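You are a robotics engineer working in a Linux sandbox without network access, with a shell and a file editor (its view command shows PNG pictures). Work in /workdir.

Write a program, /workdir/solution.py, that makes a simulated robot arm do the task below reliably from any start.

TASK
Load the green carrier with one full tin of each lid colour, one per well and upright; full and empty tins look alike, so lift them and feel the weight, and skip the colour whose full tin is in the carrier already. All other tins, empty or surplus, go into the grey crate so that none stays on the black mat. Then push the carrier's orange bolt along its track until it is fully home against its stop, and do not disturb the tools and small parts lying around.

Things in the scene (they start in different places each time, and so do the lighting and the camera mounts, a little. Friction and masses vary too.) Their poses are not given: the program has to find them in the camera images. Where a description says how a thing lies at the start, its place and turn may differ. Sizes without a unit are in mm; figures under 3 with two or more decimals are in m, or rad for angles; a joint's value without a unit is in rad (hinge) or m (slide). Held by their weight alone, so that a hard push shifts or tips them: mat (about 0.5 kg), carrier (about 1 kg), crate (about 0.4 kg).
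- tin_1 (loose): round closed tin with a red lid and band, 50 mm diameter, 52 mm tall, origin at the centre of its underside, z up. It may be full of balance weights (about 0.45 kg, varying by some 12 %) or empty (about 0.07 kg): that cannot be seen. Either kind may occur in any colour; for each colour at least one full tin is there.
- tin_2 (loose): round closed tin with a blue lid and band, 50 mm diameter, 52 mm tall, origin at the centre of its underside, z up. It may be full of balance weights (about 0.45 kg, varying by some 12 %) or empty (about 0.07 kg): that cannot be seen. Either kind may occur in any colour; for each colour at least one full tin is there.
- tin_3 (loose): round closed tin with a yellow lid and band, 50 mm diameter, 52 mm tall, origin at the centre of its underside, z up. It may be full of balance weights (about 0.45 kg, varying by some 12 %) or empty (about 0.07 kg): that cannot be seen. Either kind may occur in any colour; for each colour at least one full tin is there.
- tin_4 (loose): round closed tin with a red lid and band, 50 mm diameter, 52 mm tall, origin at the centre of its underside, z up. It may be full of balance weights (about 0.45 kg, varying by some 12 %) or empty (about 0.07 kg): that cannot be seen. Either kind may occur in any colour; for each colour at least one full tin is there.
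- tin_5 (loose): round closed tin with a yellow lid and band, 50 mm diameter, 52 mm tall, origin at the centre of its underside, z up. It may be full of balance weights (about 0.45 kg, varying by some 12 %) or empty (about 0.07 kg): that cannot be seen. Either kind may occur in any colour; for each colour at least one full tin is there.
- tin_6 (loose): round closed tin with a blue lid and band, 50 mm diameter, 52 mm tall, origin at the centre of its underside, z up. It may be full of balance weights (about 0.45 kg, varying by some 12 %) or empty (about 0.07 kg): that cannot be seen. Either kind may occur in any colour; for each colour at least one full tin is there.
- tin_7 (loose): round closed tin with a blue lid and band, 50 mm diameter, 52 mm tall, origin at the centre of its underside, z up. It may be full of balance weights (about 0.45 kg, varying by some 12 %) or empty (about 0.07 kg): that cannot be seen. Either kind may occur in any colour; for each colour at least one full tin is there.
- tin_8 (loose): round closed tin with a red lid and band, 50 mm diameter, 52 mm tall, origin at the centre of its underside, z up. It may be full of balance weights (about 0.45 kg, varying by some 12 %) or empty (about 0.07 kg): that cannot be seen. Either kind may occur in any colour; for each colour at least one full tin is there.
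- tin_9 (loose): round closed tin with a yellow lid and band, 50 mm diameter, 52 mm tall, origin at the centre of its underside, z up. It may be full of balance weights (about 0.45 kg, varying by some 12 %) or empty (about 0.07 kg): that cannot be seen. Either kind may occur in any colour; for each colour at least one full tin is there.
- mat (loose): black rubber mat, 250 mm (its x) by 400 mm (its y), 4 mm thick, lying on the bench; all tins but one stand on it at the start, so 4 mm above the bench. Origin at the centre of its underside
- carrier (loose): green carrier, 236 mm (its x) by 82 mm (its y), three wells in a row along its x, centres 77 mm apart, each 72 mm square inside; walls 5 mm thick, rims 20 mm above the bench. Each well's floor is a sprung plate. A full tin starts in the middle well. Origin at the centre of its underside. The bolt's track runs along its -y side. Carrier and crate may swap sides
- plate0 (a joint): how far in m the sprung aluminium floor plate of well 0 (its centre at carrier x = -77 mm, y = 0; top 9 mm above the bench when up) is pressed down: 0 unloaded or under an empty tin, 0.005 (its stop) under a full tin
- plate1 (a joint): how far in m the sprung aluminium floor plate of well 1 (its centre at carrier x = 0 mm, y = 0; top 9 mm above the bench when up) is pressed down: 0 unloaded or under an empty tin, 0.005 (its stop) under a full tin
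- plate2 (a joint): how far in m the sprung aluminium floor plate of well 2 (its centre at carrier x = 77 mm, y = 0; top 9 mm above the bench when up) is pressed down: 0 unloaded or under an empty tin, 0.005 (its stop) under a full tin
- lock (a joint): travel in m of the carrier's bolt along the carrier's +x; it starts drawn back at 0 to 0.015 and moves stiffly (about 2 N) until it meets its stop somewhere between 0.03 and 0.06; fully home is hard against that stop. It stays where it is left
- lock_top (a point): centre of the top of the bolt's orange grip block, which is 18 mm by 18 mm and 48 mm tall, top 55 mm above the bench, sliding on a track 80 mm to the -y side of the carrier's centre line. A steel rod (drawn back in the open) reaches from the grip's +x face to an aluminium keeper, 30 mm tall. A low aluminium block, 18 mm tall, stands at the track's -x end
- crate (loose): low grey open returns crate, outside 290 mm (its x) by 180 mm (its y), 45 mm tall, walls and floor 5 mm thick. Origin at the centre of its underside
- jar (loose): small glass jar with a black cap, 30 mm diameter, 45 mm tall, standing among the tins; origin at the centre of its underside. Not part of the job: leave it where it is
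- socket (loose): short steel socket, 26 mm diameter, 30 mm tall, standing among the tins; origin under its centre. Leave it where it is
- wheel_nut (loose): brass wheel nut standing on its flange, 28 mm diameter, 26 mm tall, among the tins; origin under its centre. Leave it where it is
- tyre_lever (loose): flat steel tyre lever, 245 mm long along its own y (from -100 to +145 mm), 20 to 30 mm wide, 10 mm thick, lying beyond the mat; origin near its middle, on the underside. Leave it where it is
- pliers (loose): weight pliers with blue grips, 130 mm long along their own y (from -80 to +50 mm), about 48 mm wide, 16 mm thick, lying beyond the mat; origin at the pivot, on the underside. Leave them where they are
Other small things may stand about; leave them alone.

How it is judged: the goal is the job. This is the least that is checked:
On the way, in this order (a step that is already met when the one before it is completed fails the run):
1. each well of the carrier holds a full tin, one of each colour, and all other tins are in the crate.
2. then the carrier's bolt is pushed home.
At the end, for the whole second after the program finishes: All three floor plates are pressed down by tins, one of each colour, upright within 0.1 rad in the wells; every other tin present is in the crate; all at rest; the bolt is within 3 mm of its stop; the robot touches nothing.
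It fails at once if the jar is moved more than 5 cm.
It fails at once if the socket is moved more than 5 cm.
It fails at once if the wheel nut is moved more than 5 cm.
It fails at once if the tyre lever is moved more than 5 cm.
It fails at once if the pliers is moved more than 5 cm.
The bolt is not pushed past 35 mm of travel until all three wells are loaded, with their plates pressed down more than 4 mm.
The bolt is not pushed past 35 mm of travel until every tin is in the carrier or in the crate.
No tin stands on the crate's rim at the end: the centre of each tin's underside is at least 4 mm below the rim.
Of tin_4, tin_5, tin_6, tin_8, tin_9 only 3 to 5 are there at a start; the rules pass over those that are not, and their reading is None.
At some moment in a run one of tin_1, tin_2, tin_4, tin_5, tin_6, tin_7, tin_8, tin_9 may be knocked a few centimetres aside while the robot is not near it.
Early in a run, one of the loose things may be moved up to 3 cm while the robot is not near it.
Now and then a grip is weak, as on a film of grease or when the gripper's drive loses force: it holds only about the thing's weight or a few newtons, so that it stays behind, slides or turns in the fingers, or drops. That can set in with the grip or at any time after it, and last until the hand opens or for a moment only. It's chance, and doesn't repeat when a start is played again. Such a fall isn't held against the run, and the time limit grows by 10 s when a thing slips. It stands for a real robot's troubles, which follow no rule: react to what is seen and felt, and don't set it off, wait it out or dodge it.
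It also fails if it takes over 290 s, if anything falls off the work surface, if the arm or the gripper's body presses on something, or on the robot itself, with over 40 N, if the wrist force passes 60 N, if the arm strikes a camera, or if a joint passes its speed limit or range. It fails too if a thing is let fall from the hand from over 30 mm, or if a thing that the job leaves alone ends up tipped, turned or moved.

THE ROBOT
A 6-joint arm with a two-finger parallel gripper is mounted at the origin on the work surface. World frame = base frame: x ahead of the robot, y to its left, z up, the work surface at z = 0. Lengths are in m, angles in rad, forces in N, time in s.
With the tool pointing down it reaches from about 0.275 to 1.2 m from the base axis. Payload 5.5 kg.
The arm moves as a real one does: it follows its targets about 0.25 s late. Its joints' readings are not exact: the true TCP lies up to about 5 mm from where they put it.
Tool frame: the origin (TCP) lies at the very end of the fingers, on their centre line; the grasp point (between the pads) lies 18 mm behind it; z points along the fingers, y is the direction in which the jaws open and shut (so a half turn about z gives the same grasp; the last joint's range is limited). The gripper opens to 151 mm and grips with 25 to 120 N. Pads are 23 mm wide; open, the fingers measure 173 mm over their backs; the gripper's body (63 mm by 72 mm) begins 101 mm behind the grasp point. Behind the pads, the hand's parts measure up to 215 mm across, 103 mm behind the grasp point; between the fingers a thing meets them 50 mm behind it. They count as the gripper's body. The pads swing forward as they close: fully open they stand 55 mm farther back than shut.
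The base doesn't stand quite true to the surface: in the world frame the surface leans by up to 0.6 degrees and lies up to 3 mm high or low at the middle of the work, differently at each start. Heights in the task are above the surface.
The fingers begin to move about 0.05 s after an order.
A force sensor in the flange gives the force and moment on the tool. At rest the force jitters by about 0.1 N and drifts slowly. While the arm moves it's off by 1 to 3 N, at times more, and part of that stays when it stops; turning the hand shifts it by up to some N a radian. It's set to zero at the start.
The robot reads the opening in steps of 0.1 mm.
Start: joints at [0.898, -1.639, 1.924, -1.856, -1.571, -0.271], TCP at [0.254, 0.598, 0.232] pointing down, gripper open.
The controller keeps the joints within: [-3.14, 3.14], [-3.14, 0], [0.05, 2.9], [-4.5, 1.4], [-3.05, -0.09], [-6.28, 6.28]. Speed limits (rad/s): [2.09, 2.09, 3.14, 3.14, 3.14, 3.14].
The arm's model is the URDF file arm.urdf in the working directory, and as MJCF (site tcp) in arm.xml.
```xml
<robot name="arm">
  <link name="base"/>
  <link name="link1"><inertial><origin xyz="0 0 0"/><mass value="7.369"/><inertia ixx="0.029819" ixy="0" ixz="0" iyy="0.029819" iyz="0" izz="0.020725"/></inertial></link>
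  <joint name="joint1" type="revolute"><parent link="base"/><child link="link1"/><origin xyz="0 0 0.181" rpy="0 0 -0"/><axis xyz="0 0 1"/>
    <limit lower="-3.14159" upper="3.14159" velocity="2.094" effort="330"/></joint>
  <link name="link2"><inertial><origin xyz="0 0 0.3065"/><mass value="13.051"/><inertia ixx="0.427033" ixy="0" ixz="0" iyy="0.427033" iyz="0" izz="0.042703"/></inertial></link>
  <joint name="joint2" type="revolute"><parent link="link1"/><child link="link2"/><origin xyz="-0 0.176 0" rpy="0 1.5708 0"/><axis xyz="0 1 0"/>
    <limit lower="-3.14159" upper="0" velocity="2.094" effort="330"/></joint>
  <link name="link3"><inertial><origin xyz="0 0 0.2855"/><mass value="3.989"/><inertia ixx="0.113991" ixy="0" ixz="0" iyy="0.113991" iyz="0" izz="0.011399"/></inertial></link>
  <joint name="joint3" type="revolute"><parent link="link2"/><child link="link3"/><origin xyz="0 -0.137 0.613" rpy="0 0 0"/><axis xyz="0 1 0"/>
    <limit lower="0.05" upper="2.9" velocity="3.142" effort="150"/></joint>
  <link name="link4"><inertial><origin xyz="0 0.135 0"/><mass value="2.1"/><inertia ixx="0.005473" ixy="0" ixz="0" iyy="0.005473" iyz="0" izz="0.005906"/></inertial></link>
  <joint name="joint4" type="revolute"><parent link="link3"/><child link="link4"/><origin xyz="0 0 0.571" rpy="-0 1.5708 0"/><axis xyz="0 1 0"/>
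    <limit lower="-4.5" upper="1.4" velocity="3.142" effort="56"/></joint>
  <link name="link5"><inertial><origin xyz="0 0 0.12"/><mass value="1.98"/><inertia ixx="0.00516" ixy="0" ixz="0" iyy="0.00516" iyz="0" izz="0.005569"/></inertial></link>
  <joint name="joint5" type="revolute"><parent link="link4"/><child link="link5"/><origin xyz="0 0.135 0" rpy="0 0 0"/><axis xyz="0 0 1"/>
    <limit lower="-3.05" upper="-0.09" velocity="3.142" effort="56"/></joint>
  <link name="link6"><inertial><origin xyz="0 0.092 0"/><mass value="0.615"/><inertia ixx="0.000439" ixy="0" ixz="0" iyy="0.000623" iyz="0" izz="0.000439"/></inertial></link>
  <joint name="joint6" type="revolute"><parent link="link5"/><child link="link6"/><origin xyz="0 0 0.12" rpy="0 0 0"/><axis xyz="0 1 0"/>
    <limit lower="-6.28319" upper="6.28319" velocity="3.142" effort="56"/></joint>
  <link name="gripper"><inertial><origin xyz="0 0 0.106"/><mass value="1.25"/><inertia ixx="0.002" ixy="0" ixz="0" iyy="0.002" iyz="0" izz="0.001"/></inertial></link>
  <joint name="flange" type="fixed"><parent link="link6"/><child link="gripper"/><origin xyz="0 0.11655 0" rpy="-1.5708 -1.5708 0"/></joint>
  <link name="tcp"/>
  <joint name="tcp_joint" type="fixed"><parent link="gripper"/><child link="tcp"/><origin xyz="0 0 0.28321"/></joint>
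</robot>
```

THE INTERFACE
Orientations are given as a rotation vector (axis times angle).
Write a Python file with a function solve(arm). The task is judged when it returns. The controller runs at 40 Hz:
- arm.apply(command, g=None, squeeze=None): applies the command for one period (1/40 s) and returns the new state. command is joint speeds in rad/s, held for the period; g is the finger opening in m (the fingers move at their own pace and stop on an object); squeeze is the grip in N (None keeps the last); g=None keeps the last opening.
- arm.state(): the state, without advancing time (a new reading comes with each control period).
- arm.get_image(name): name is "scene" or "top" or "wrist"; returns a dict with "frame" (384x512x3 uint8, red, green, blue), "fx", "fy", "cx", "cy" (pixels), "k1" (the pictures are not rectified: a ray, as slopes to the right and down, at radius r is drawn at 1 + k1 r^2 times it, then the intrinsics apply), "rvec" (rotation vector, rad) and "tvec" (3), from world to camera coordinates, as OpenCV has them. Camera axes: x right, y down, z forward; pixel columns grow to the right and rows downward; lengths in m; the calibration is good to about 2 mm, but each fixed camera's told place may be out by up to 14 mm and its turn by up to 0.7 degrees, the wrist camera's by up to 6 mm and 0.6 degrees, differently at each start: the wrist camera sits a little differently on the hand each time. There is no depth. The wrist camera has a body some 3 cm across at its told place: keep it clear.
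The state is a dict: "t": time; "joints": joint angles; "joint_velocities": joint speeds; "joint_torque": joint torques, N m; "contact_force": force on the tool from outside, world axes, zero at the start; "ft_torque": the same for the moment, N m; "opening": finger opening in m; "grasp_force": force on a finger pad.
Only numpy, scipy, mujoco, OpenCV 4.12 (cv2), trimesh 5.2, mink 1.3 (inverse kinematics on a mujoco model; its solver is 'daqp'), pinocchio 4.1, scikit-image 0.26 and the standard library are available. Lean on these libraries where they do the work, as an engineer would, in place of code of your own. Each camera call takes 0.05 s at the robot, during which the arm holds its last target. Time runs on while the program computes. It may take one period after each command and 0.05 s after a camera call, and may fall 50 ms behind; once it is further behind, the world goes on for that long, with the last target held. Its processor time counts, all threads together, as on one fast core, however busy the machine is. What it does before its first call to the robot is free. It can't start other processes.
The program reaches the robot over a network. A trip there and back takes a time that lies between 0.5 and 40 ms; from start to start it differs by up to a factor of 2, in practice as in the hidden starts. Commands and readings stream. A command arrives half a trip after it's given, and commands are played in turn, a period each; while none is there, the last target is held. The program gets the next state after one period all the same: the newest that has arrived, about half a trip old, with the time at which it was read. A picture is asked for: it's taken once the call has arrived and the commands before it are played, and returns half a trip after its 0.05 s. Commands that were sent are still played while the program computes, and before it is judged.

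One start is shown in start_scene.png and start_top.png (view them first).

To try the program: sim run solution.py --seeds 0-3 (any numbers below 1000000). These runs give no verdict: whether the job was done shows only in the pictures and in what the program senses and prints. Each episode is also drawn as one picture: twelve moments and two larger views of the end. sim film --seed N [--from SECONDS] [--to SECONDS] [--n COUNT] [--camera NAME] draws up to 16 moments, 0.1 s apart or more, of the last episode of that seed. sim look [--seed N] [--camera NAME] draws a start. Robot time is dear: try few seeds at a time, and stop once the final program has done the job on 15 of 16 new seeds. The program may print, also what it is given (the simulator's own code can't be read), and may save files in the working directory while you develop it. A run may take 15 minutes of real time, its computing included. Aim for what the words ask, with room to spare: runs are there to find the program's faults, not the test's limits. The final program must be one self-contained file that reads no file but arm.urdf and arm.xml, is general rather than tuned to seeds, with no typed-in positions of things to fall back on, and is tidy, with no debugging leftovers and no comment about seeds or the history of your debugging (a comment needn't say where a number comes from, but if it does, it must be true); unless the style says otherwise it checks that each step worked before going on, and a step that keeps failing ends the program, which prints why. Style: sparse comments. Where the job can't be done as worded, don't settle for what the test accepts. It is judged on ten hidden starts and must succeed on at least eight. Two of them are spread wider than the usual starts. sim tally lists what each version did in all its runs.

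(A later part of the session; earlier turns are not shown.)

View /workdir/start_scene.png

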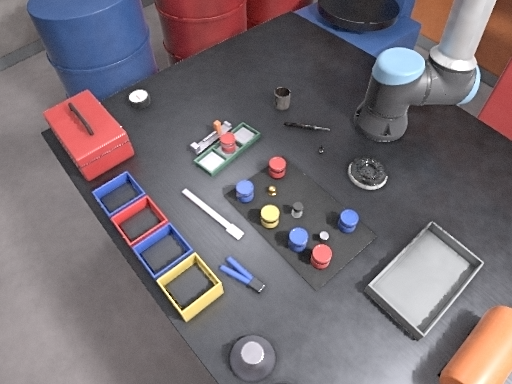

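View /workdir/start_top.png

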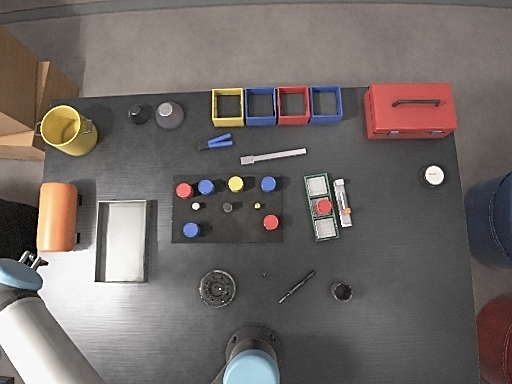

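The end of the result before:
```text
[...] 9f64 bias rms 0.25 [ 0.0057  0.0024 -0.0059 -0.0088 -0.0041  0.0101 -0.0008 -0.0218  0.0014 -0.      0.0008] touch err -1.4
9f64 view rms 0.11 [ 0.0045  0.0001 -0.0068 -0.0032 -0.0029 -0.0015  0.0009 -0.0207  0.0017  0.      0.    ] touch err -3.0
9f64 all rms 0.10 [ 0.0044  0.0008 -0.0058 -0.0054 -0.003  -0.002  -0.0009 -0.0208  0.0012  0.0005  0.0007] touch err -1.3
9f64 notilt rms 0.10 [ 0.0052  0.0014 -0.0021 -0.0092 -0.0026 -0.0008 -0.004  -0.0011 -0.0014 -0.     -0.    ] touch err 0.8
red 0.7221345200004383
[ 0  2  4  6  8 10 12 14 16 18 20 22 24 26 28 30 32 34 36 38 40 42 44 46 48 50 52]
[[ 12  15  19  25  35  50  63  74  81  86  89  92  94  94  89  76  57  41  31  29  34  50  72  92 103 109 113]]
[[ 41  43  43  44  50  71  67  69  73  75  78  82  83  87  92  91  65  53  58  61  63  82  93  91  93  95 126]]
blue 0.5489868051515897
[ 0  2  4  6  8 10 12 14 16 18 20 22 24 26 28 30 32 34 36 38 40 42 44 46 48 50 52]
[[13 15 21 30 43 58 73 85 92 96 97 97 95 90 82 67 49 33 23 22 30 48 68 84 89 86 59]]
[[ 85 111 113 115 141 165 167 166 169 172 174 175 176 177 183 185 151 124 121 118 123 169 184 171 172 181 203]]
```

```bash
cd /workdir; cat > solution.py <<'E'
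"""Sort tins by weight into a carrier and a crate, then push the carrier's bolt home."""
from collections import Counter
from dataclasses import dataclass, field

import cv2
import mujoco
import numpy as np
from scipy.ndimage import uniform_filter1d
from scipy.optimize import least_squares, linear_sum_assignment, minimize
from scipy.spatial.distance import cdist
from scipy.spatial.transform import Rotation

cv2.setNumThreads(1)

COLOURS = ("red", "yellow", "blue")
TIN_R, TIN_H = 0.025, 0.052
BAND, SKIRT = (0.0095, 0.031), 0.043  # where a tin's side is coloured, from its underside
FLOOR = 0.004  # mat, crate floor and pressed plate are all about this high
LID_H = FLOOR + TIN_H
WELLS = (-0.077, 0.0, 0.077)
BOLT_TOP, BOLT_HALF, TRACK_Y, BOLT_TRAVEL = 0.055, 0.009, -0.080, (0.015, 0.060)
PART_TOPS = ((0.013, 0.034), (0.0095, 0.022), (0.015, 0.049))  # socket, nut, jar: radius, height
SEARCH = (0.62, 0.0), (0.42, 0.78)  # centre and half sizes of the region in front of the arm

RATE = 40
JOINT_SPEED = 0.75 * np.array([2.09, 2.09, 3.14, 3.14, 3.14, 3.14])
MAX_YAW, MIN_REACH = 4.6, 0.32
OPEN, NARROW, SQUEEZE, PAD_HALF = 0.068, 0.060, 25, 0.0115
SWING = 0.004  # about how far the pads advance while closing on a tin
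GRIP_H = 0.018  # TCP above an upright tin's underside
TRAVEL_H, NEAR_EYE, FAR_EYE = 0.098, 0.35, 0.50
FULL_WEIGHT = 2.4  # N; an empty tin weighs 0.7, a full one 3.9 or more
MAX_SETBACKS = 6


class Failure(Exception):
    """The job cannot be finished."""


class Retry(Exception):
    """A step went wrong; look again and start it afresh."""


def unit(angle):
    return np.stack([np.cos(angle), np.sin(angle)], -1)


def norm(v):
    return np.linalg.norm(v, axis=-1)


def turned(points, angle):
    c, s = np.cos(angle), np.sin(angle)
    return np.asarray(points) @ np.array([[c, s], [-s, c]])


def grid(centre, half, step):
    axes = [np.arange(-round(h / step), round(h / step) + 1) * step
            for h in np.broadcast_to(half, 2)]
    return np.stack(np.meshgrid(*axes), -1) + centre


def rectangle(x, half_x, half_y, sign=1):
    """Points on a rectangle's sides, as rows of x, y and the outward (or inward) normal."""
    rows = []
    for side in (-1, 1):
        rows += [(x + u, side * half_y, 0, side * sign) for u in np.arange(-half_x, half_x, 0.002)]
        rows += [(x + side * half_x, v, side * sign, 0) for v in np.arange(-half_y, half_y, 0.002)]
    return np.array(rows)


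@dataclass(eq=False)
class Tin:
    colour: str
    xy: np.ndarray
    tip: float = 0.0  # angle from upright
    heading: float = 0.0  # the way the lid faces when tipped
    weight: float = None
    seated: bool = False  # known to be full and set squarely into a well
    tries: int = 0

    @property
    def centre_height(self):
        return FLOOR + TIN_R * abs(np.sin(self.tip)) + TIN_H / 2 * abs(np.cos(self.tip))

    @property
    def inverted(self):
        return self.tip > 1.9


@dataclass(eq=False)
class Box:
    """The carrier or the crate; edges are those of its rim."""
    name: str
    half: tuple
    rim: float
    edges: np.ndarray = field(repr=False)
    colour: str = None
    pose: np.ndarray = None

    def world(self, points):
        return turned(points, self.pose[2]) + self.pose[:2]

    def local(self, points):
        return turned(np.asarray(points) - self.pose[:2], -self.pose[2])

    def contains(self, xy, margin=0.0):
        return (abs(self.local(xy)) < np.add(self.half, margin)).all(-1)


# ---------------------------------------------------------------- vision

class Calibration:
    """Correction to a camera's told pose, and the bench plane in the arm's frame."""

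    def __init__(self):
        self.mount = np.zeros(6)
        self.plane = np.zeros(3)

    def point(self, xy, height):
        xy = np.asarray(xy, float)
        z = height + self.plane[0] + (xy - SEARCH[0]) @ self.plane[1:]
        return np.concatenate([xy, z[..., None]], -1)


class View:
    """One picture. Rows from clear_rows down may show the hand and are ignored."""

    def __init__(self, shot, calib, clear_rows=382):
        self.shot, self.calib, self.clear_rows = shot, calib, clear_rows
        self.told_rot = Rotation.from_rotvec(shot["rvec"]).as_matrix()
        self.told_eye = -self.told_rot.T @ shot["tvec"]
        self.focal = np.array([shot["fx"], shot["fy"]])
        self.centre = np.array([shot["cx"], shot["cy"]])
        r, g, b = cv2.split(shot["frame"].astype(np.float32))
        self.channel = {
            "red": r - np.maximum(g, b) - 2 * np.maximum(g - b - 10, 0),
            "yellow": np.minimum(r, g) - b - np.maximum(r - g - 25, 0),
            "blue": b - np.maximum(r, g),
            "orange": np.minimum(r - g, 2 * (g - b)),
            "green": 300 * np.maximum(g - np.maximum(r, b), 0) / (g + 40),
            "grey": (r + g + b) / 3,
        }

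    @property
    def eye(self):
        return self.told_eye + self.calib.mount[:3] @ self.told_rot

    @property
    def rot(self):
        return cv2.Rodrigues(self.calib.mount[3:])[0] @ self.told_rot

    def pixel(self, xy, height):
        cam = (self.calib.point(xy, height) - self.eye) @ self.rot.T
        slope = cam[..., :2] / np.maximum(cam[..., 2:], 1e-3)
        r2 = np.minimum((slope ** 2).sum(-1, keepdims=True), 2.0)
        return slope * (1 + self.shot["k1"] * r2) * self.focal + self.centre

    def pixel_size(self, xy, height):
        return (self.calib.point(xy, height) - self.eye) @ self.rot[2] / self.focal[0]

    def lean(self, xy, height):
        """How far, seen from above, a point seems to shift per unit of depth below this height."""
        sight = self.eye - self.calib.point(xy, height)
        return sight[..., :2] / sight[..., 2:]

    def clear(self, px):
        return ((px > 1) & (px < (self.shot["frame"].shape[1] - 2, self.clear_rows))).all(-1)

    def shows_well(self, xy):
        around = xy + (TIN_R + 0.010) * unit(np.arange(8) * np.pi / 4)
        return self.clear(self.pixel(around, LID_H)).all() and norm(self.lean(xy, LID_H)) < 0.6

    def sample(self, channel, px):
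        return cv2.remap(self.channel[channel], px.astype(np.float32), None, cv2.INTER_LINEAR,
                         borderMode=cv2.BORDER_REPLICATE)

    def mask(self, colour, px):
        value = self.sample(colour, px)
        peak = cv2.dilate(value, np.ones((13, 13), np.uint8))
        return ((value > np.maximum(25, 0.5 * peak)) & self.clear(px)).astype(np.uint8)

    def hidden_by(self, tins, cells, height, margin):
        hidden = np.zeros(cells.shape[:-1], bool)
        for tin in tins:
            for level in np.linspace(FLOOR, LID_H, 4):
                centre = tin.xy + self.lean(tin.xy, level) * (height - level)
                hidden |= ((cells - centre) ** 2).sum(-1) < (TIN_R + margin) ** 2
        return hidden


def fit_lid(view, colour, xy):
    """Circle through the lid's far edge, where the tin's side is hidden; None if not a lid."""
    rays = unit(np.arange(48) * np.pi / 24)
    pixel_size = view.pixel_size(xy, LID_H)
    offsets = np.linspace(-1, 1, 33) * max(0.008, 4.5 * pixel_size)
    for _ in range(3):
        use = rays[rays @ view.lean(xy, LID_H) < 0.04]
        px = view.pixel(xy + use[:, None] * (TIN_R + offsets[:, None]), LID_H)
        profile = np.maximum(view.sample(colour, px), 0)
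        drop = np.maximum(profile[:, :-2] - profile[:, 2:], 0) ** 2 + 1e-9
        edge = drop @ offsets[1:-1] / drop.sum(1)
        good = view.clear(px).all(1) & (profile.min(1) < 0.5 * profile[:, 0])
        if good.sum() < 0.6 * len(use):
            return None
        fit = least_squares(lambda d: use[good] @ d - edge[good], np.zeros(2),
                            jac=lambda d: use[good], loss="cauchy", f_scale=0.001)
        xy = xy + fit.x
    face = view.sample(colour, view.pixel(xy + rays[:, None] * [[0.005], [0.011], [0.017]], LID_H))
    round_enough = (abs(fit.fun) < max(0.0017, 0.8 * pixel_size)).sum() > 0.7 * len(use)
    return xy if round_enough and face.min() > 0.55 * np.median(face) else None


def find_upright(view, centre, half):
    step = 0.002
    cells = grid(centre, half, step)
    px = view.pixel(cells, LID_H)
    tins = []
    for colour in COLOURS:
        depth = cv2.distanceTransform(view.mask(colour, px), cv2.DIST_L2, 5) * step
        count, labels = cv2.connectedComponents((depth > 0.8 * TIN_R).astype(np.uint8))
        for label in range(1, count):
            core, fill = cells[labels == label], depth[labels == label]
            if fill.max() > 1.4 * TIN_R or len(core) > 300:
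                continue
            away = -view.lean(core[0], LID_H)
            xy = fit_lid(view, colour, core[np.argmax(fill + 0.8 * core @ away)])
            if xy is not None and all(norm(xy - t.xy) > 1.6 * TIN_R for t in tins):
                tins.append(Tin(colour, xy))
    return tins


def find_blobs(view, centre, half, min_area, known=()):
    """Patches of lid colour, no larger than a tin, that the known tins do not explain."""
    step, height = 0.003, 0.04
    cells = grid(centre, half, step)
    px = view.pixel(cells, height)
    free = ~view.hidden_by(known, cells, height, 0.007)
    blobs = []
    for colour in COLOURS:
        mask = cv2.morphologyEx(view.mask(colour, px) * free, cv2.MORPH_CLOSE, np.ones((6, 6)))
        count, labels, stats, _ = cv2.connectedComponentsWithStats(mask)
        for label in range(1, count):
            width, length, area = stats[label, 2:] * (step, step, step ** 2)
            if area > min_area and max(width, length) < 0.1:
                blobs.append(Tin(colour, cells[labels == label].mean(0)))
    return blobs


def draw_tin(view, rays, tin):
    """How strongly coloured the tin is where each ray meets it."""
    axis = np.append(np.sin(tin.tip) * unit(tin.heading), np.cos(tin.tip))
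    origin = view.eye - view.calib.point(tin.xy, tin.centre_height)
    start, rate = origin @ axis, rays @ axis + 1e-9
    a = (rays ** 2).sum(-1) - rate ** 2 + 1e-12
    b = rays @ origin - start * rate
    root = np.sqrt(np.maximum(b ** 2 - a * (origin @ origin - start ** 2 - TIN_R ** 2), 0))
    ends = (-TIN_H / 2 - start) / rate, (TIN_H / 2 - start) / rate
    enter = np.maximum((-b - root) / a, np.minimum(*ends))
    leave = np.minimum((-b + root) / a, np.maximum(*ends))
    level = start + enter * rate + TIN_H / 2
    painted = (level > SKIRT) | ((level > BAND[0]) & (level < BAND[1]))
    return ((enter < leave) * np.where(painted, 1, 0.1)).astype(np.float32)


def fit_tipped(view, blob, known):
    """A tin in any attitude that explains the blob, and the share of the colour it explains."""
    step, height, margin = 0.002, 0.03, 16
    cells = grid(blob.xy, 0.072, step)
    px = view.pixel(cells, height)
    free = view.clear(px) & ~view.hidden_by(known, cells, height, 0.005)
    value = view.sample(blob.colour, px) * free * (norm(cells - blob.xy) < 0.06)
    seen = np.clip(value / (0.8 * value.max() + 1e-6), 0, 1).astype(np.float32)
    rays = view.calib.point(cells, height) - view.eye
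    blur = 1.8 * view.pixel_size(blob.xy, height) / step

    def drawn(p):
        return cv2.GaussianBlur(draw_tin(view, rays, Tin(blob.colour, p[:2], *p[2:])), (0, 0), blur)

    def misfit(p):
        return ((drawn(p) * free - seen) ** 2).sum() / ((seen ** 2).sum() + 1e-6)

    starts = []
    for attitude in [(0, 0), (np.pi, 0)] + [(tip, heading) for tip in (0.8, np.pi / 2, 2.4)
                                            for heading in np.arange(12) * np.pi / 6]:
        template = drawn(np.append(blob.xy, attitude))[margin:-margin, margin:-margin]
        shift = cv2.minMaxLoc(cv2.matchTemplate(seen, template, cv2.TM_CCORR_NORMED))[3]
        starts.append(np.append(blob.xy + (np.array(shift) - margin) * step, attitude))
    simplex = np.vstack([np.zeros(4), np.diag([0.003, 0.003, 0.2, 0.25])])
    fits = [minimize(misfit, p, method="Nelder-Mead",
                     options={"initial_simplex": p + simplex, "maxfev": 90})
            for p in sorted(starts, key=misfit)[:4]]
    best = min(fits, key=lambda fit: fit.fun)
    tip, heading = np.arccos(np.cos(best.x[2])), best.x[3] + np.pi * (np.sin(best.x[2]) < 0)
    return Tin(blob.colour, best.x[:2], tip * (tip > 0.3), heading), 1 - best.fun


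def edge_field(view, channel, px, order):
    """Edge directions as vectors; with order 2 it does not matter which side is the higher."""
    image = view.sample(channel, px)
    fall = -(cv2.Sobel(image, cv2.CV_32F, 1, 0) + 1j * cv2.Sobel(image, cv2.CV_32F, 0, 1)) / 8
    edges = abs(fall) / (abs(fall) + 4) * np.exp(1j * order * np.angle(fall)) * view.clear(px)
    return np.dstack([edges.real, edges.imag]).astype(np.float32)


def find_circle(views, radius, height, centre, half, avoid):
    """Best place for a level circle of this size, away from the points to avoid, and its score."""
    step = 0.0015
    ring = grid(0, radius + step, step)
    template = (np.maximum(1 - abs(norm(ring) - radius) / step, 0)[..., None]
                * unit(2 * np.arctan2(ring[..., 1], ring[..., 0]))).astype(np.float32)
    n = len(ring) // 2
    cells = grid(centre, np.add(half, n * step), step)
    total, count = 0, 0
    for view in views:
        px = view.pixel(cells, height)
        total += cv2.matchTemplate(edge_field(view, "grey", px, 2), template, cv2.TM_CCORR)
        count += view.clear(px[n:-n, n:-n])
    cells = cells[n:-n, n:-n].reshape(-1, 2)
    score = (total / np.maximum(count, len(views) / 2)).ravel() / norm(template).sum()
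    for xy, distance in avoid:
        score[norm(cells - xy) < distance] = 0
    return cells[score.argmax()], score.max()


def find_bolt(view, carrier):
    """Centre of the bolt's top in the carrier's frame, or None."""
    cells = grid((0, TRACK_Y), (0.07, 0.025), 0.001)
    px = view.pixel(carrier.world(cells), BOLT_TOP)
    value = view.sample("orange", px) * view.clear(px)
    inside = cv2.blur((value > max(0.5 * value.max(), 12)).astype(np.float32), (17, 17))
    if inside.max() < 0.5:
        return None
    spots = cells[inside > 0.95 * inside.max()]
    away = turned(-view.lean(carrier.world(spots[0]), BOLT_TOP), -carrier.pose[2])
    return spots[np.argmax(spots @ away)]


def match_edges(view, box, layers, centre, reach, angles, step):
    """Pose (x, y, angle) at which the rim's edges agree best with the picture, and a score."""
    n = round(norm(box.half) / step) + 1
    cells = grid(centre, np.add(reach, n * step), step)
    px = view.pixel(cells, box.rim)
    found = np.dstack([edge_field(view, channel, px, order) for channel, _, order in layers])
    found = cv2.GaussianBlur(found, (0, 0), 0.8)
    best = -np.inf, None
    for angle in angles:
        template = np.zeros((len(layers), 2 * n + 1, 2 * n + 1, 2), np.float32)
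        for layer, (_, edges, order) in zip(template, layers):
            col, row = (np.round(turned(edges[:, :2], angle) / step).astype(int) + n).T
            normals = np.arctan2(edges[:, 3], edges[:, 2]) + angle
            np.add.at(layer, (row, col), unit(order * normals))
        scores = cv2.matchTemplate(found, np.dstack(template), cv2.TM_CCORR)
        _, score, _, (col, row) = cv2.minMaxLoc(scores)
        if score > best[0]:
            best = score, np.append(cells[row + n, col + n], angle)
    score, pose = best
    edges = np.vstack([edges for _, edges, _ in layers])
    seen = view.clear(view.pixel(turned(edges[:, :2], pose[2]) + pose[:2], box.rim)).sum()
    return pose, score / max(seen, len(edges) / 4)


def search_box(view, box):
    layer = (box.colour, box.edges, 1) if box.colour else ("grey", box.edges, 2)
    return match_edges(view, box, [layer], SEARCH[0], np.subtract(SEARCH[1], 0.1),
                       np.radians(np.arange(-90, 90, 4)), 0.004)


def refine_box(view, box):
    pose, layers = box.pose, [("grey", box.edges, 2)]
    if box.colour:  # the rim borders another colour only where the wall's face is hidden
        facing = ((box.local(view.eye[:2]) - box.edges[:, :2]) * box.edges[:, 2:]).sum(1)
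        layers += [(box.colour, box.edges[facing < 0.02], 1)]
    for reach, span, count, step in ((0.054, 15, 13, 0.003), (0.005, 2, 9, 0.001)):
        angles = pose[2] + np.radians(np.linspace(-span, span, count))
        pose, score = match_edges(view, box, layers, pose[:2], reach, angles, step)
    return pose, score


def calibrate(calib, views):
    """Bundle adjustment of wrist mount and bench plane on the lids; returns the worst view's error."""
    tins, sightings = [], []
    for view in views:
        seen, index = find_upright(view, view.eye[:2], 0.3), []
        if not seen:
            continue
        for tin in seen:
            same = [t for t in tins if t.colour == tin.colour and norm(t.xy - tin.xy) < 0.03]
            tins += [] if same else [tin]
            index.append(tins.index(same[0] if same else tin))
        sightings.append((view, index, view.pixel([t.xy for t in seen], LID_H)))
    if sum(len(index) for _, index, _ in sightings) - len(tins) < 6:
        return np.inf
    prior = np.array([0.004, 0.004, 0.002, 0.007, 0.007, 0.007, 0.005, 0.005, 0.007])

    def errors(p):
        calib.mount, calib.plane, xy = p[:6], p[6:9], p[9:].reshape(-1, 2)
        return [view.pixel(xy[index], LID_H) - px for view, index, px in sightings]

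    def residual(p):
        return np.append(np.concatenate(errors(p)), 0.3 * p[:9] / prior)

    p = np.concatenate([calib.mount, calib.plane] + [t.xy for t in tins])
    for loss in ("soft_l1", "cauchy"):
        p = least_squares(residual, p, loss=loss, f_scale=0.7, x_scale=0.005, ftol=1e-3,
                          max_nfev=20).x
    return max(np.median(norm(e)) for e in errors(p))


# ---------------------------------------------------------------- motion

def orientation(yaw, tilt):
    """Pointing down with the tool's x at this yaw, then tilted about the jaw axis."""
    return Rotation.from_euler("ZYX", [yaw, tilt, np.pi]).as_matrix()


class Robot:
    """Moves the TCP through poses (x, y, z, yaw, tilt)."""

    def __init__(self, arm):
        self.model = mujoco.MjModel.from_xml_path("arm.xml")
        self.data = mujoco.MjData(self.model)
        self.arm = arm
        self.state = arm.state()
        self.joints = np.array(self.state["joints"])
        position, rot = self.forward(self.joints)
        self.pose = np.array([*position, np.arctan2(rot[1, 0], rot[0, 0]), 0.0])
        self.opening = OPEN
        self.holding = False

    def forward(self, joints):
        self.data.qpos[:] = joints
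        mujoco.mj_kinematics(self.model, self.data)
        site = self.data.site("tcp")
        return site.xpos.copy(), site.xmat.reshape(3, 3).copy()

    def inverse(self, pose):
        joints, target, jacobian = self.joints.copy(), orientation(*pose[3:]), np.zeros((6, 6))
        low, high = self.model.jnt_range.T
        for _ in range(20):
            position, rot = self.forward(joints)
            error = np.append(pose[:3] - position, cv2.Rodrigues(target @ rot.T)[0])
            if abs(error).max() < 2e-5 and ((joints > low + 0.02) & (joints < high - 0.02)).all():
                return joints
            mujoco.mj_comPos(self.model, self.data)
            mujoco.mj_jacSite(self.model, self.data, jacobian[:3], jacobian[3:], 0)
            joints += np.linalg.solve(jacobian, error)
        raise Retry(f"pose {pose.round(3)} is out of reach")

    @property
    def position(self):
        return self.forward(self.state["joints"])[0]

    @property
    def force(self):
        return np.asarray(self.state["contact_force"])

    def step(self, pose=None):
        pose = self.pose if pose is None else pose
        speed = (self.inverse(pose) - self.joints) * RATE
        speed /= max(1, (abs(speed) / JOINT_SPEED).max())
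        self.pose, self.joints = pose, self.joints + speed / RATE
        self.state = self.arm.apply(speed, self.opening, SQUEEZE)
        if self.holding and self.state["opening"] < 2 * TIN_R - 0.008:
            self.holding = False
            raise Retry("the tin slipped out of the fingers")

    def settle(self, tolerance=0.001, guard=lambda: None):
        for _ in range(3 * RATE):
            if abs(self.state["joints"] - self.joints).max() < tolerance:
                return
            self.step()
            guard()
        raise Retry("the arm does not reach its target")

    def halt(self, back_off):
        """Draws the target back behind the lagging arm."""
        self.step(np.append(self.position + back_off, self.pose[3:]))
        self.settle()

    def move(self, *poses, speed=0.45, limit=25, tolerance=0.001):
        path = np.array([self.pose, *poses], float)
        legs = np.diff(path, axis=0)
        spans = np.max([norm(legs[:, :3]) / speed, abs(legs[:, 3]) / 1.9, abs(legs[:, 4]) / 0.7], 0)
        times = np.append(0, np.cumsum(spans + 1e-6))
        ticks = np.arange(-10, times[-1] * RATE + 11) / RATE
        samples = np.stack([np.interp(ticks, times, column) for column in path.T], 1)
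        for width in (13, 7):
            samples = uniform_filter1d(samples, width, axis=0, mode="nearest")
        start = self.force

        def guard():
            if norm(self.force - start) > limit:
                lag = self.pose[:3] - self.position
                self.halt(-0.003 * lag / max(norm(lag), 0.001))
                raise Retry("the hand met something on its way")

        for pose in samples:
            self.step(pose)
            guard()
        self.settle(tolerance, guard)

    def mean_force(self, count=8):
        readings = []
        for _ in range(count):
            self.step()
            readings.append(self.force)
        return np.mean(readings, 0)

    def probe(self, direction, distance, threshold, arrived=lambda: False):
        """Creeps on until resisted; returns where that happened, or None if it did not."""
        direction, start, origin, speed = np.array(direction), self.mean_force(4), self.pose, 0.008
        for tick in range(1, int((distance / speed + 0.5) * RATE)):
            self.step(origin + np.append(direction * min(tick * speed / RATE, distance), (0, 0)))
            if (start - self.force) @ direction > threshold or arrived():
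                contact = self.position
                self.halt(-0.0012 * direction)
                return contact
        return None

    def fingers(self, opening):
        self.opening, self.holding = opening, False
        recent = []
        while len(recent) < 3 * RATE and (len(recent) < 7 or np.ptp(recent[-4:]) > 0.00025):
            self.step()
            recent.append(self.state["opening"])

    def grip(self):
        """Closes slowly while drawing back, since the pads swing forward as they close."""
        back = np.append(-orientation(*self.pose[3:])[:, 2], (0, 0))
        for opening in np.linspace(self.opening, 2 * TIN_R - 0.004, 20):
            self.opening = opening
            self.step(self.pose + back * SWING / 20)
        self.fingers(0.0)
        if abs(self.state["opening"] - 2 * TIN_R) > 0.007:
            raise Retry("the fingers did not close on a tin")
        self.holding = True


def hand_points(opening):
    """Outline of the fingers and their linkage in the tool frame."""
    back = 0.08 - np.sqrt(0.08 ** 2 - (opening / 2) ** 2)
    pad = PAD_HALF, (0, 0.011), (0, 0.02, 0.04)
    linkage = 0.02, (0, 0.016, 0.032), (0.045, 0.065, 0.085)
    return np.array([(x, side * (opening / 2 + y), -back - z) for half, ys, zs in (pad, linkage)
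                     for x in (-half, 0, half) for y in ys for z in zs for side in (-1, 1)])


def clearance(points, obstacles):
    """Least gap between points (x, y, height) and cylinders (x, y, radius, height).

    Heights are known better than places, so a gap overhead counts for more.
    """
    near = obstacles[norm(obstacles[:, :2] - points[:, :2].mean(0)) < 0.14]
    beside = cdist(points[:, :2], near[:, :2]) - near[:, 2]
    return np.maximum(beside, 4 * (points[:, 2:] - near[:, 3])).min(initial=0.05)


def hand_gap(obstacles, xy, height, yaw, opening, tilt=0.0):
    return clearance(hand_points(opening) @ orientation(yaw, tilt).T + (*xy, height), obstacles)


def tin_gap(obstacles, xy):
    return clearance(np.array([[*xy, FLOOR]]), obstacles) - TIN_R


# ---------------------------------------------------------------- the job

class Job:
    def __init__(self, arm):
        self.robot = Robot(arm)
        self.wrist, self.top = Calibration(), Calibration()
        self.carrier = Box("carrier", (0.118, 0.041), 0.020, np.vstack(
            [rectangle(0, 0.118, 0.041)] + [rectangle(x, 0.036, 0.036, -1) for x in WELLS]), "green")
        self.crate = Box("crate", (0.145, 0.090), 0.045, np.vstack(
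            [rectangle(0, 0.145, 0.090), rectangle(0, 0.140, 0.085, -1)]))
        self.mat = None  # the patch on which the tins stood at the start
        self.tins, self.lost, self.census = [], [], Counter()
        self.parts, self.scenery = [], []
        self.bolt, self.bolt_start, self.bolt_drag = None, None, []
        self.held, self.grip_height, self.lid_mark = None, None, None
        self.home = self.robot.pose.copy()
        position, rot = self.robot.forward(self.robot.joints)
        self.eye_offset = (self.picture().eye - position) @ rot

    def log(self, text):
        print(f"{self.robot.state['t']:6.1f} s  {text}")

    def attempt(self, step, times=3):
        for _ in range(times):
            try:
                return step()
            except Retry as trouble:
                self.log(trouble)
                reason = trouble
                self.rise()
        raise Failure(f"{step.__name__} keeps failing: {reason}")

    # -------- poses

    def pose(self, xy, height, yaw, tilt=0.0):
        return np.append(self.wrist.point(xy, height), (yaw, tilt))

    def yaws(self, yaw, period):
        """The yaws that differ from this one by whole periods, nearest to the hand's first."""
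        current = self.robot.pose[3]
        options = yaw + period * (round((current - yaw) / period) + np.arange(-18, 19))
        return sorted(options[abs(options) < MAX_YAW], key=lambda option: abs(option - current))

    def eye_pose(self, xy, height, yaw):
        return self.pose(xy, height, yaw) - np.append(orientation(yaw, 0) @ self.eye_offset, (0, 0))

    def rise(self):
        pose = self.robot.pose.copy()
        pose[2] = max(pose[2], self.wrist.point(pose[:2], TRAVEL_H)[2])
        self.robot.move(pose, speed=0.15, limit=np.inf, tolerance=0.02)
        if pose[4]:
            self.robot.move(np.append(pose[:4], 0), tolerance=0.02)

    # -------- looking

    def picture(self):
        return View(self.robot.arm.get_image("wrist"), self.wrist, 160 if self.robot.holding else 183)

    def overview(self):
        return View(self.robot.arm.get_image("top"), self.top)

    def look(self, xy, height, yaw):
        """Picture from above xy, with the hand at this yaw or half a turn from it."""
        poses = [self.eye_pose(xy, height, option) for option in self.yaws(yaw, np.pi)]
        self.robot.move(max(poses, key=lambda p: min(norm(p[:2]), MIN_REACH)), tolerance=0.002)
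        view = self.picture()
        self.update_tins(view)
        return view

    def update_tins(self, view):
        centre, half = view.eye[:2], 0.7 * view.eye[2]
        seen = find_upright(view, centre, half)
        in_view = [view.shows_well(t.xy) for t in self.tins]
        wanting = set(self.missing()) | {
            t.colour for t, shown in zip(self.tins, in_view)
            if shown and all(norm(t.xy - s.xy) > 0.015 for s in seen)}
        for blob in find_blobs(view, centre, half, 0.0002, seen) if wanting else []:
            if blob.colour in wanting and view.shows_well(blob.xy):
                tin, score = fit_tipped(view, blob, seen)
                self.log(f"DBG tipped {tin} {score:.2f}")
                if score > 0.88 and all(norm(tin.xy - s.xy) > 1.6 * TIN_R for s in seen):
                    seen.append(tin)

        cost = np.array([[min(norm(t.xy - s.xy), 0.08) if t.colour == s.colour else 0.08
                          for s in seen] for t in self.tins]).reshape(len(self.tins), len(seen))
        pairs = {i: j for i, j in zip(*linear_sum_assignment(cost))
                 if cost[i, j] < (0.08 if in_view[i] else 0.048)}
        for i, j in pairs.items():
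            self.tins[i].xy, self.tins[i].tip = seen[j].xy, seen[j].tip
            self.tins[i].heading = seen[j].heading
        self.lost += [t for i, t in enumerate(self.tins) if in_view[i] and i not in pairs]
        self.tins = [t for t in self.tins if t not in self.lost]
        for tin in (s for j, s in enumerate(seen) if j not in pairs.values()):
            former = min((t for t in self.lost if t.colour == tin.colour),
                         key=lambda t: norm(t.xy - tin.xy), default=None)
            if former:
                self.lost.remove(former)
                tin.weight, tin.tries = former.weight, former.tries
                tin.seated = former.seated and norm(former.xy - tin.xy) < 0.01
            self.tins.append(tin)

    def inspect(self, box):
        is_carrier = box is self.carrier
        for _ in range(3):
            aim, height = ((0, -0.03), 0.43) if is_carrier else ((0, 0), FAR_EYE)
            view = self.look(box.world(aim), height, box.pose[2] + np.pi / 2)
            pose, score = refine_box(view, box)
            self.log(f"DBG {box.name} {pose.round(4)} {score:.2f}")
            if score < 0.25:
                break
            shift, box.pose = norm(pose[:2] - box.pose[:2]), pose
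            bolt = find_bolt(view, box) if is_carrier else None
            self.bolt = self.bolt if bolt is None else bolt
            if shift < 0.025 and not (is_carrier and bolt is None):
                return
        raise Retry(f"cannot make out the {box.name}")

    def survey(self):
        top = self.overview()
        for box in (self.carrier, self.crate):
            box.pose, score = search_box(top, box)
            self.log(f"DBG top {box.name} {box.pose.round(3)} {score:.2f}")
            if score < (0.08 if box.colour else 0.35):
                raise Retry(f"cannot find the {box.name}")
        track = grid((0, TRACK_Y), (0.06, 0.02), 0.003)
        orange = [top.sample("orange", top.pixel(self.carrier.world(side * track), 0.04)).max()
                  for side in (1, -1)]
        self.carrier.pose[2] += np.pi * np.argmax(orange)

        lids = [t for t in find_upright(top, *SEARCH) if not self.carrier.contains(t.xy, 0.02)]
        if len(lids) < 3:
            raise Retry("cannot find the tins")
        spots = np.array([t.xy for t in lids])
        spots = spots[norm(spots - np.median(spots, 0)) < 0.36]
        centre, size, angle = cv2.minAreaRect(spots.astype(np.float32))
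        angle = np.radians(angle) + np.pi / 2 * (size[0] > size[1])
        self.mat = Box("mat", (min(size) / 2, max(size) / 2), FLOOR, None, None,
                       np.append(centre, self.yaws(angle, np.pi)[0]))
        self.scenery = find_blobs(top, *SEARCH, 0.0008)
        return lids

    def study_mat(self):
        """Calibrates the wrist camera on the tins, then finds them and the small parts."""
        yaw, views = self.mat.pose[2], []
        for quarter, height, along in ((0, 0.53, -0.06), (0, 0.44, 0.06), (1, NEAR_EYE, 0),
                                       (2, 0.44, 0.06), (2, 0.53, -0.03)):
            turn = -np.sign(yaw) * quarter * np.pi / 2
            self.robot.move(self.eye_pose(self.mat.world((0, along)), height, yaw + turn))
            views.append(self.picture())
        self.wrist.mount, self.wrist.plane = np.zeros(6), np.zeros(3)
        for _ in range(2):
            error = calibrate(self.wrist, views)
            self.log(f"DBG calib {error:.2f} {self.wrist.mount.round(4)} {self.wrist.plane.round(4)}")
        if error > 1.2:
            raise Retry("the wrist camera's pictures do not agree with each other")
        for view in views:
            self.update_tins(view)
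        for top in PART_TOPS:
            avoid = [(t.xy, 0.035) for t in self.tins] + [(xy, 0.025) for xy, _ in self.parts]
            half = abs(turned(self.mat.half, yaw)).clip(abs(turned(self.mat.half, -yaw))) + 0.04
            xy, score = find_circle(views, *top, self.mat.pose[:2], half, avoid)
            self.log(f"DBG part {xy.round(3)} {score:.2f}")
            self.parts.append((xy, top))

    def take_stock(self, top_lids):
        self.inspect(self.crate)
        self.inspect(self.carrier)
        first = [t for t in self.tins if self.well_of(t) == 1]
        if not first:
            raise Retry("there is no tin in the middle well")
        first[0].seated = True
        self.census, self.lost = Counter(t.colour for t in self.tins), []
        self.log(f"tins: {dict(self.census)}; {first[0].colour} is loaded already")

        offsets = [t.xy - s.xy for t in self.tins for s in top_lids
                   if t.colour == s.colour and norm(t.xy - s.xy) < 0.045]
        shift = np.median(offsets, 0) if offsets else np.zeros(2)
        self.top.mount[:3] = self.overview().told_rot @ np.append(shift, 0)
        self.scenery = [b.xy + shift for b in self.scenery
                        if all(norm(b.xy + shift - t.xy) > 0.03 for t in self.tins)]

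    def feel_height(self):
        """Touches a lid, since pictures cannot tell how far above the fingertips the camera is."""
        robot, tin = self.robot, self.next_tin()
        if tin is None:
            raise Retry("there is no tin on the mat")
        robot.opening = 0.0
        view = self.look(tin.xy, NEAR_EYE, robot.pose[3])
        if tin not in self.tins or tin.tip:
            raise Retry(f"the {tin.colour} tin is not where it was")
        robot.move(self.pose(tin.xy, LID_H + 0.03, robot.pose[3]), speed=0.25, tolerance=0.02)
        robot.move(self.pose(tin.xy, LID_H + 0.012, robot.pose[3]), speed=0.05, limit=7)
        contact = robot.probe((0, 0, -1), 0.026, 2.5)
        if contact is None:
            raise Retry("the fingers did not reach the lid")
        error = contact[2] - self.wrist.point(tin.xy, LID_H)[2]
        self.log(f"DBG touch {error:.4f}")
        self.wrist.plane[0] += error
        self.wrist.mount[:3] += view.told_rot @ (0, 0, error)
        self.rise()

    def recheck_parts(self, view):
        """Where a part seems to have been moved, both places are kept clear from then on."""
        for old, top in self.parts[:len(PART_TOPS)]:
            if norm(old - view.eye[:2]) < 0.12:
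                xy, score = find_circle([view], *top, old, 0.035, [(t.xy, 0.038) for t in self.tins])
                if score > 0.45 and all(norm(xy - known) > 0.012 for known, _ in self.parts):
                    self.log(f"DBG part moved {old.round(3)} {xy.round(3)} {score:.2f}")
                    self.parts.append((xy, top))

    def search_around(self, xy):
        yaw = self.robot.pose[3]
        for turn, offset in ((0, 0), (np.pi / 2, 0.1), (0, 0.15)):
            if self.missing():
                self.look(xy + offset * unit(yaw + turn + np.pi / 2), FAR_EYE, yaw + turn)

    def sweep(self):
        """With the arm out of the way, checks every patch of lid colour not accounted for."""
        self.robot.move(np.append(self.home[:3], self.robot.pose[3:]), speed=0.55, tolerance=0.01)
        for blob in find_blobs(self.overview(), *SEARCH, 0.0008, self.tins):
            if all(norm(blob.xy - xy) > 0.025 for xy in self.scenery) and norm(blob.xy) > 0.26:
                self.log(f"DBG sweep {blob}")
                count = len(self.tins)
                self.look(blob.xy, FAR_EYE, np.arctan2(blob.xy[1], blob.xy[0]))
                if len(self.tins) == count and not self.missing():
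                    self.scenery.append(blob.xy)

    # -------- what is where

    def missing(self):
        return self.census - Counter(t.colour for t in self.tins + [self.held] if t)

    def well_of(self, tin):
        offsets = abs(self.carrier.local(tin.xy) - [(x, 0) for x in WELLS]).max(1)
        return int(offsets.argmin()) if offsets.min() < 0.014 and not tin.tip else None

    def loaded(self):
        return {self.well_of(t): t for t in self.tins if t.seated and self.well_of(t) is not None}

    def wanted(self, tin):
        """Whether the carrier lacks this colour and the tin may be a full one."""
        return (all(t.colour != tin.colour for t in self.loaded().values())
                and (tin.weight is None or tin.weight > FULL_WEIGHT))

    def stowed(self, tin):
        return self.crate.contains(tin.xy, -0.02) and not tin.inverted

    def next_tin(self):
        others = [t for t in self.tins if t not in self.loaded().values()]
        loose = [t for t in others if not self.stowed(t)]
        if loose or self.missing():
            return min(loose, default=None, key=lambda t: (
                not self.carrier.contains(t.xy, 0.01), t.tip > 0, t.tries,
                norm(t.xy - self.crate.pose[:2])))
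        lacking = set(COLOURS) - {t.colour for t in self.loaded().values()}
        return min((t for t in others if t.colour in lacking), default=None,
                   key=lambda t: (not self.wanted(t), t.tries))

    def obstacles(self, without=None):
        rows = [(*t.xy, TIN_R + 0.008 * (t.tip > 0), LID_H) for t in self.tins if t is not without]
        rows += [(*xy, 0.016, max(height, 0.034)) for xy, (_, height) in self.parts]
        rows += [(*self.carrier.world(self.bolt), 0.013, BOLT_TOP)]
        rows += [(*self.carrier.world((x, TRACK_Y)), 0.014, 0.03) for x in np.arange(-3, 5) * 0.02]
        for box in (self.crate, self.carrier):
            rows += [(*xy, 0, box.rim) for xy in box.world(box.edges[::3, :2])]
        return np.array(rows)

    # -------- planning

    def plan_grasp(self, tin):
        """Height, yaw and opening that keep the hand furthest from everything else."""
        obstacles, height = self.obstacles(tin), FLOOR + GRIP_H
        if 0 < tin.tip < 2.7:
            yaws = self.yaws(tin.heading, np.pi / 2 if abs(tin.tip - np.pi / 2) < 0.3 else np.pi)
            if not self.carrier.contains(tin.xy, 0.03):
                height = tin.centre_height - 0.016
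        else:
            yaws = self.yaws(self.robot.pose[3], np.pi / 18)
        for opening, enough in ((OPEN, 0.004), (NARROW, -0.001)):
            gaps = np.array([hand_gap(obstacles, tin.xy, height - SWING, y, opening) for y in yaws])
            best = np.argmax(np.minimum(gaps, 0.025) - 0.003 * abs(yaws - self.robot.pose[3]))
            if gaps[best] > enough:
                self.log(f"DBG yaw {yaws[best]:.2f} gap {gaps[best]:.3f} worst {gaps.min():.3f}")
                return height, yaws[best], opening
        raise Retry(f"there is no room for the fingers around the {tin.colour} tin")

    def well_spot(self):
        """A free end well, and the yaw that puts the camera over the carrier."""
        free = [w for w in (0, 2, 1) if all(
            norm(t.xy - self.carrier.world((WELLS[w], 0))) > 0.055 for t in self.tins)]
        if not free:
            raise Failure("no well is free")
        return min(((self.carrier.world((WELLS[w], 0)),
                     self.yaws(self.carrier.pose[2] + np.pi * (w == 2), 2 * np.pi)[0]) for w in free),
                   key=lambda spot: abs(spot[1] - self.robot.pose[3]))

    def crate_spot(self):
        """A free place in the crate and the yaw for it, filling from the side away from the mat."""
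        obstacles = self.obstacles()
        slots = self.crate.world([(x, y) for x in (-0.078, 0, 0.078) for y in (-0.038, 0.038)])
        others = self.crate.world(grid(0, (0.105, 0.05), 0.007).reshape(-1, 2))
        best = 0.002, None, None
        for spots, turns in ((slots, [np.pi / 2]), (others, [np.pi / 2, 0])):
            for xy in sorted(spots, key=lambda p: -norm(p - self.mat.pose[:2])):
                room = tin_gap(obstacles, xy)
                for yaw in self.crate.pose[2] + np.array(turns if room > best[0] else []):
                    gap = min(room, hand_gap(obstacles, xy, FLOOR + GRIP_H, yaw, NARROW))
                    if gap > 0.006:
                        return xy, self.yaws(yaw, np.pi)[0]
                    best = max(best, (gap, xy, yaw), key=lambda option: option[0])
        if best[1] is None:
            raise Failure("no room is left in the crate")
        return best[1], self.yaws(best[2], np.pi)[0]

    def turning_room(self, obstacles, xy, heading):
        """Clearance for the hand leaning either way along this heading."""
        if norm(xy) < 0.42 or abs(unit(heading) @ xy) > 0.6 * norm(xy):
            return -np.inf  # the wrist would come too near the base
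        gaps = [hand_gap(obstacles, xy - 0.012 * side * unit(heading), 0.015, heading, OPEN,
                         side * np.pi / 4) for side in (1, -1)]
        return min(*gaps, tin_gap(obstacles, xy) - 0.011)

    def turning_spot(self):
        obstacles = self.obstacles()
        spots = self.mat.world(grid(0, self.mat.half, 0.02).reshape(-1, 2))
        options = [(xy, np.arctan2(xy[1], xy[0]) + np.pi / 2 + skew)
                   for xy in spots for skew in (0, -0.4, 0.4)]
        return max(options, key=lambda option: min(self.turning_room(obstacles, *option), 0.03)
                   - 0.01 * norm(option[0] - self.robot.pose[:2]))

    def route(self, goal):
        """A via point from which the load passes over as little as possible."""
        start, obstacles = self.robot.pose[:2], self.obstacles()
        obstacles = obstacles[obstacles[:, 2] > 0]
        side = turned(goal - start, np.pi / 2) / max(norm(goal - start), 1e-6)

        def cost(via):
            legs = np.array([start, via, goal])
            points = np.vstack([np.linspace(a, b, 25) for a, b in zip(legs, legs[1:])])
            lengths = np.repeat(norm(np.diff(legs, axis=0)) / 25, 25)
            gaps = (cdist(points, obstacles[:, :2]) - obstacles[:, 2]).min(1) - TIN_R
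            return lengths @ (1 + 8 * np.clip(1 - gaps / 0.015, 0, 2) + 99 * (norm(points) < MIN_REACH))

        return min((start + along * (goal - start) + across * side
                    for along in (0.5, 0.3, 0.15, 0.02, 0.75)
                    for across in (0, 0.03, -0.03, 0.06, -0.06, 0.09, -0.09)), key=cost)

    # -------- handling

    def lid_edge(self):
        """Where the held tin's lid ends, seen from the camera; it draws in as the tin slides."""
        view, pose = self.picture(), self.robot.pose
        along = np.arange(0.02, -0.045, -0.0005)
        cells = pose[:2] + turned(np.stack(np.meshgrid(along, [-0.003, 0, 0.003]), -1), pose[3])
        height = pose[2] - self.wrist.point(pose[:2], 0)[2] - GRIP_H + TIN_H
        value = view.sample(self.held.colour, view.pixel(cells, height)).mean(0)
        brightest = np.maximum.accumulate(value)
        return along[np.argmax((value < 0.5 * brightest) & (brightest > 20))]

    def slide(self):
        """Estimate of how far the held tin has slid down in the fingers."""
        if self.lid_mark is None:
            return 0.012
        return min(2 * abs(self.lid_edge() - self.lid_mark), 0.035)

    def close_look(self, tin):
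        """Looks until the tin's place and the grasp for it stay the same."""
        yaw = self.plan_grasp(tin)[1] if not tin.tip else self.robot.pose[3]
        for _ in range(3):
            before = tin.xy
            aside = 0.08 * (tin.tip > 0) * unit(yaw + np.pi / 2)
            self.recheck_parts(self.look(tin.xy + aside, NEAR_EYE, yaw))
            if tin not in self.tins:
                raise Retry(f"the {tin.colour} tin is not where it was")
            grasp = self.plan_grasp(tin)
            yaw = grasp[1]
            if norm(tin.xy - before) < 0.008 and abs(np.sin(yaw - self.robot.pose[3])) < 0.6:
                return grasp
        raise Retry(f"the {tin.colour} tin does not stay put")

    def take(self, tin, height):
        self.robot.grip()
        self.tins.remove(tin)
        self.held, self.grip_height, self.lid_mark, tin.seated = tin, height, None, False

    def pick(self, tin, height, yaw, opening):
        robot = self.robot
        robot.opening = opening
        robot.move(self.pose(tin.xy, LID_H + 0.022, yaw), speed=0.25, tolerance=0.003)
        robot.move(self.pose(tin.xy, height - SWING, yaw), speed=0.06, limit=8)
        unladen = robot.mean_force()
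        self.take(tin, height)
        self.lid_mark = None if tin.tip else self.lid_edge()
        robot.move(self.pose(tin.xy, TRAVEL_H, yaw), speed=0.09, limit=np.inf)
        weight = (unladen - robot.mean_force(12))[2]
        slide = 0 if tin.tip else self.slide()
        self.log(f"{tin.colour} tin weighs {weight:.1f} N DBG slide {slide:.4f}")
        if tin.tries < 3 and (slide > 0.006 or abs(weight - FULL_WEIGHT) < 0.6):
            self.put_down(tin.xy)
            raise Retry("the tin slid in the fingers" if slide > 0.006 else "its weight is unclear")
        tin.weight = weight
        tin.heading -= yaw

    def carry(self, xy, yaw):
        start, via = self.robot.pose, self.route(xy)
        share = norm(via - start[:2]) / (norm(via - start[:2]) + norm(xy - via) + 1e-9)
        self.robot.move(self.pose(via, TRAVEL_H, yaw * share + start[3] * (1 - share)),
                        self.pose(xy, TRAVEL_H, yaw), speed=0.25, tolerance=0.002)

    def put_down(self, xy):
        """Lowers the tin until it is carried and lets go; returns whether it stood as deep as due."""
        robot, tin, slide = self.robot, self.held, self.slide()
        above = robot.pose.copy()
        floor = self.wrist.point(xy, self.grip_height)[2]
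        above[2] = floor + slide + 0.010
        robot.move(above, speed=0.07, limit=9, tolerance=0.002)
        contact = robot.probe((0, 0, -1), slide + 0.022, 2.5 + (tin.weight or 4.5))
        if contact is None:
            raise Retry("the tin met no floor")
        self.log(f"DBG contact {contact[2] - floor:.4f} slide {slide:.4f}")
        robot.fingers(NARROW)
        tin.xy, self.held = xy, None
        self.tins.append(tin)
        self.rise()
        return contact[2] - floor < slide + 0.008

    def store(self, box):
        tin = self.held
        for _ in range(2):
            xy, yaw = self.well_spot() if box is self.carrier else self.crate_spot()
            self.carry(xy, yaw)
            pose, score = refine_box(self.picture(), box)
            shift = norm(turned(box.local(xy), pose[2]) + pose[:2] - xy)
            self.log(f"DBG hover {box.name} {score:.2f} shift {shift:.4f}")
            if shift < 0.005:
                break
            self.inspect(box)
        else:
            xy, yaw = self.well_spot() if box is self.carrier else self.crate_spot()
            self.carry(xy, yaw)
        tin.seated = self.put_down(xy) and box is self.carrier
        self.inspect(box)
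        if tin not in self.tins or not (tin in self.loaded().values() or self.stowed(tin)):
            raise Retry(f"the {tin.colour} tin is not properly in the {box.name}")
        self.log(f"{tin.colour} tin is in the {box.name} DBG {(tin.xy - xy).round(4)}")

    def deliver(self):
        tin = self.held
        if tin.inverted or (tin.tip and self.wanted(tin)):
            xy, heading = self.turning_spot()
            self.carry(xy, self.yaws(heading - tin.heading, np.pi)[0])
            self.put_down(xy)
            self.look(xy + 0.1 * unit(self.robot.pose[3] + np.pi / 2), FAR_EYE, self.robot.pose[3])
        else:
            self.store(self.carrier if self.wanted(tin) else self.crate)

    def turn_up(self, tin, heading):
        """Grips a tipped tin with the hand leaning over its lid and turns it a quarter turn up."""
        robot = self.robot
        yaw = self.yaws(heading, np.pi)[0]
        tilt = np.sign(np.cos(yaw - heading)) * min(tin.tip, np.pi / 2) / 2

        def around(height, tilt, depth):
            return self.pose(tin.xy, height, yaw, tilt) + np.append(
                depth * orientation(yaw, tilt)[:, 2], (0, 0))

        robot.opening = OPEN
        robot.move(around(0.11, tilt, 0.016 + SWING), speed=0.25, tolerance=0.003)
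        robot.move(around(tin.centre_height, tilt, 0.016 + SWING), speed=0.05, limit=8)
        self.take(tin, FLOOR + TIN_H / 2 - 0.016 * np.cos(tilt))
        robot.move(around(0.06, tilt, 0.016), speed=0.06, limit=np.inf, tolerance=0.01)
        robot.move(around(0.06, -tilt, 0.016))
        self.put_down(tin.xy)
        self.look(tin.xy + 0.1 * unit(yaw + np.pi / 2), FAR_EYE, yaw)
        self.log(f"{tin.colour} tin turned")

    def handle(self, tin):
        tin.tries += 1
        self.robot.opening = OPEN
        grasp = self.close_look(tin)
        if tin.inverted or (tin.tip and tin.weight is not None and self.wanted(tin)):
            across = np.arctan2(tin.xy[1], tin.xy[0]) + np.pi / 2
            heading = tin.heading if tin.tip < 2.7 else across
            if (self.mat.contains(tin.xy, 0.03)
                    and self.turning_room(self.obstacles(tin), tin.xy, heading) > 0.005):
                return self.turn_up(tin, heading)
        self.pick(tin, *grasp)
        self.deliver()

    def recover(self):
        robot = self.robot
        if self.held and not robot.holding:
            self.held.xy = robot.position[:2]
            self.lost.append(self.held)
            self.held = None
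        if not robot.holding:
            robot.fingers(max(robot.opening, NARROW))
        self.rise()
        if self.lost and self.missing():
            self.search_around(self.lost[-1].xy)
        else:
            self.look(robot.pose[:2], FAR_EYE, robot.pose[3])

    def sort_tins(self):
        best, setbacks = 0, 0
        while setbacks <= MAX_SETBACKS:
            reason = "handling the tins brings no progress"
            try:
                if self.held:
                    self.deliver()
                elif self.next_tin():
                    self.handle(self.next_tin())
                else:
                    self.sweep()
                    if self.missing():
                        raise Retry(f"cannot find these tins: {dict(self.missing())}")
                    self.inspect(self.carrier)
                    if not self.next_tin() and not self.missing():
                        if len(self.loaded()) == len(WELLS):
                            return
                        raise Retry("the carrier is not fully loaded")
            except Retry as trouble:
                self.log(trouble)
                reason = trouble
                self.attempt(self.recover)
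            done = len(self.loaded()) + sum(self.stowed(t) for t in self.tins)
            best, setbacks = max(best, done), 0 if done > best else setbacks + 1
        raise Failure(reason)

    def push_bolt(self):
        """The carrier slides under little more force than the bolt, so the stop is felt as a
        small lasting rise on the pads, and confirmed by the carrier having given way."""
        robot, carrier, drag = self.robot, self.carrier, self.bolt_drag
        self.bolt_start = self.bolt[0] if self.bolt_start is None else self.bolt_start
        lids = np.mean([t.xy for t in self.loaded().values()], 0)
        yaw, direction, gap = self.yaws(carrier.pose[2], np.pi)[0], unit(carrier.pose[2]), 0.008
        behind = carrier.world((self.bolt[0] - BOLT_HALF - PAD_HALF - gap, TRACK_Y))
        robot.opening = 0.0
        robot.move(self.pose(behind, BOLT_TOP + 0.025, yaw), speed=0.3, tolerance=0.003)
        robot.fingers(0.0)
        robot.move(self.pose(behind, 0.030, yaw), speed=0.05, limit=8)

        def stiffened():
            if robot.state["grasp_force"] > 0.3:
                drag.append(robot.state["grasp_force"])
            return len(drag) > 40 and min(drag[-12:]) > 1.2 * np.median(drag) + 0.05

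        distance = gap + self.bolt_start + BOLT_TRAVEL[1] - self.bolt[0] + 0.004
        contact = robot.probe(np.append(direction, 0), distance, 9.0, stiffened)
        held_fast = contact is not None and bool(drag) and max(drag[-12:]) > 3.5
        self.log(f"DBG push {np.round(drag[:3], 2)} {np.median(drag):.2f} {np.round(drag[-16:], 2)} {held_fast}")
        del drag[-12:]
        robot.move(robot.pose - np.append(0.005 * direction, (0, 0, 0)), tolerance=0.003)
        self.rise()
        self.inspect(carrier)
        if len(self.loaded()) < len(WELLS):
            raise Failure("a tin has left its well")
        given = (np.mean([t.xy for t in self.loaded().values()], 0) - lids) @ direction
        travel = self.bolt[0] - self.bolt_start
        self.log(f"bolt pushed {1000 * travel:.0f} mm, carrier gave {1000 * given:.1f} mm")
        if travel < BOLT_TRAVEL[0] - 0.003 or not (held_fast or given > 0.0007):
            raise Retry("the bolt is not at its stop")

    def run(self):
        top_lids = self.attempt(self.survey)
        self.attempt(self.study_mat)
        self.attempt(lambda: self.take_stock(top_lids))
        self.attempt(self.feel_height)
        self.sort_tins()
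        self.attempt(self.push_bolt)
        self.log("done")


def solve(arm):
    try:
        Job(arm).run()
    except (Failure, Retry) as reason:
        print("stopped:", reason)
E
rm dev/patch.py; sim run dev/wrap.py --seeds 1-2
```

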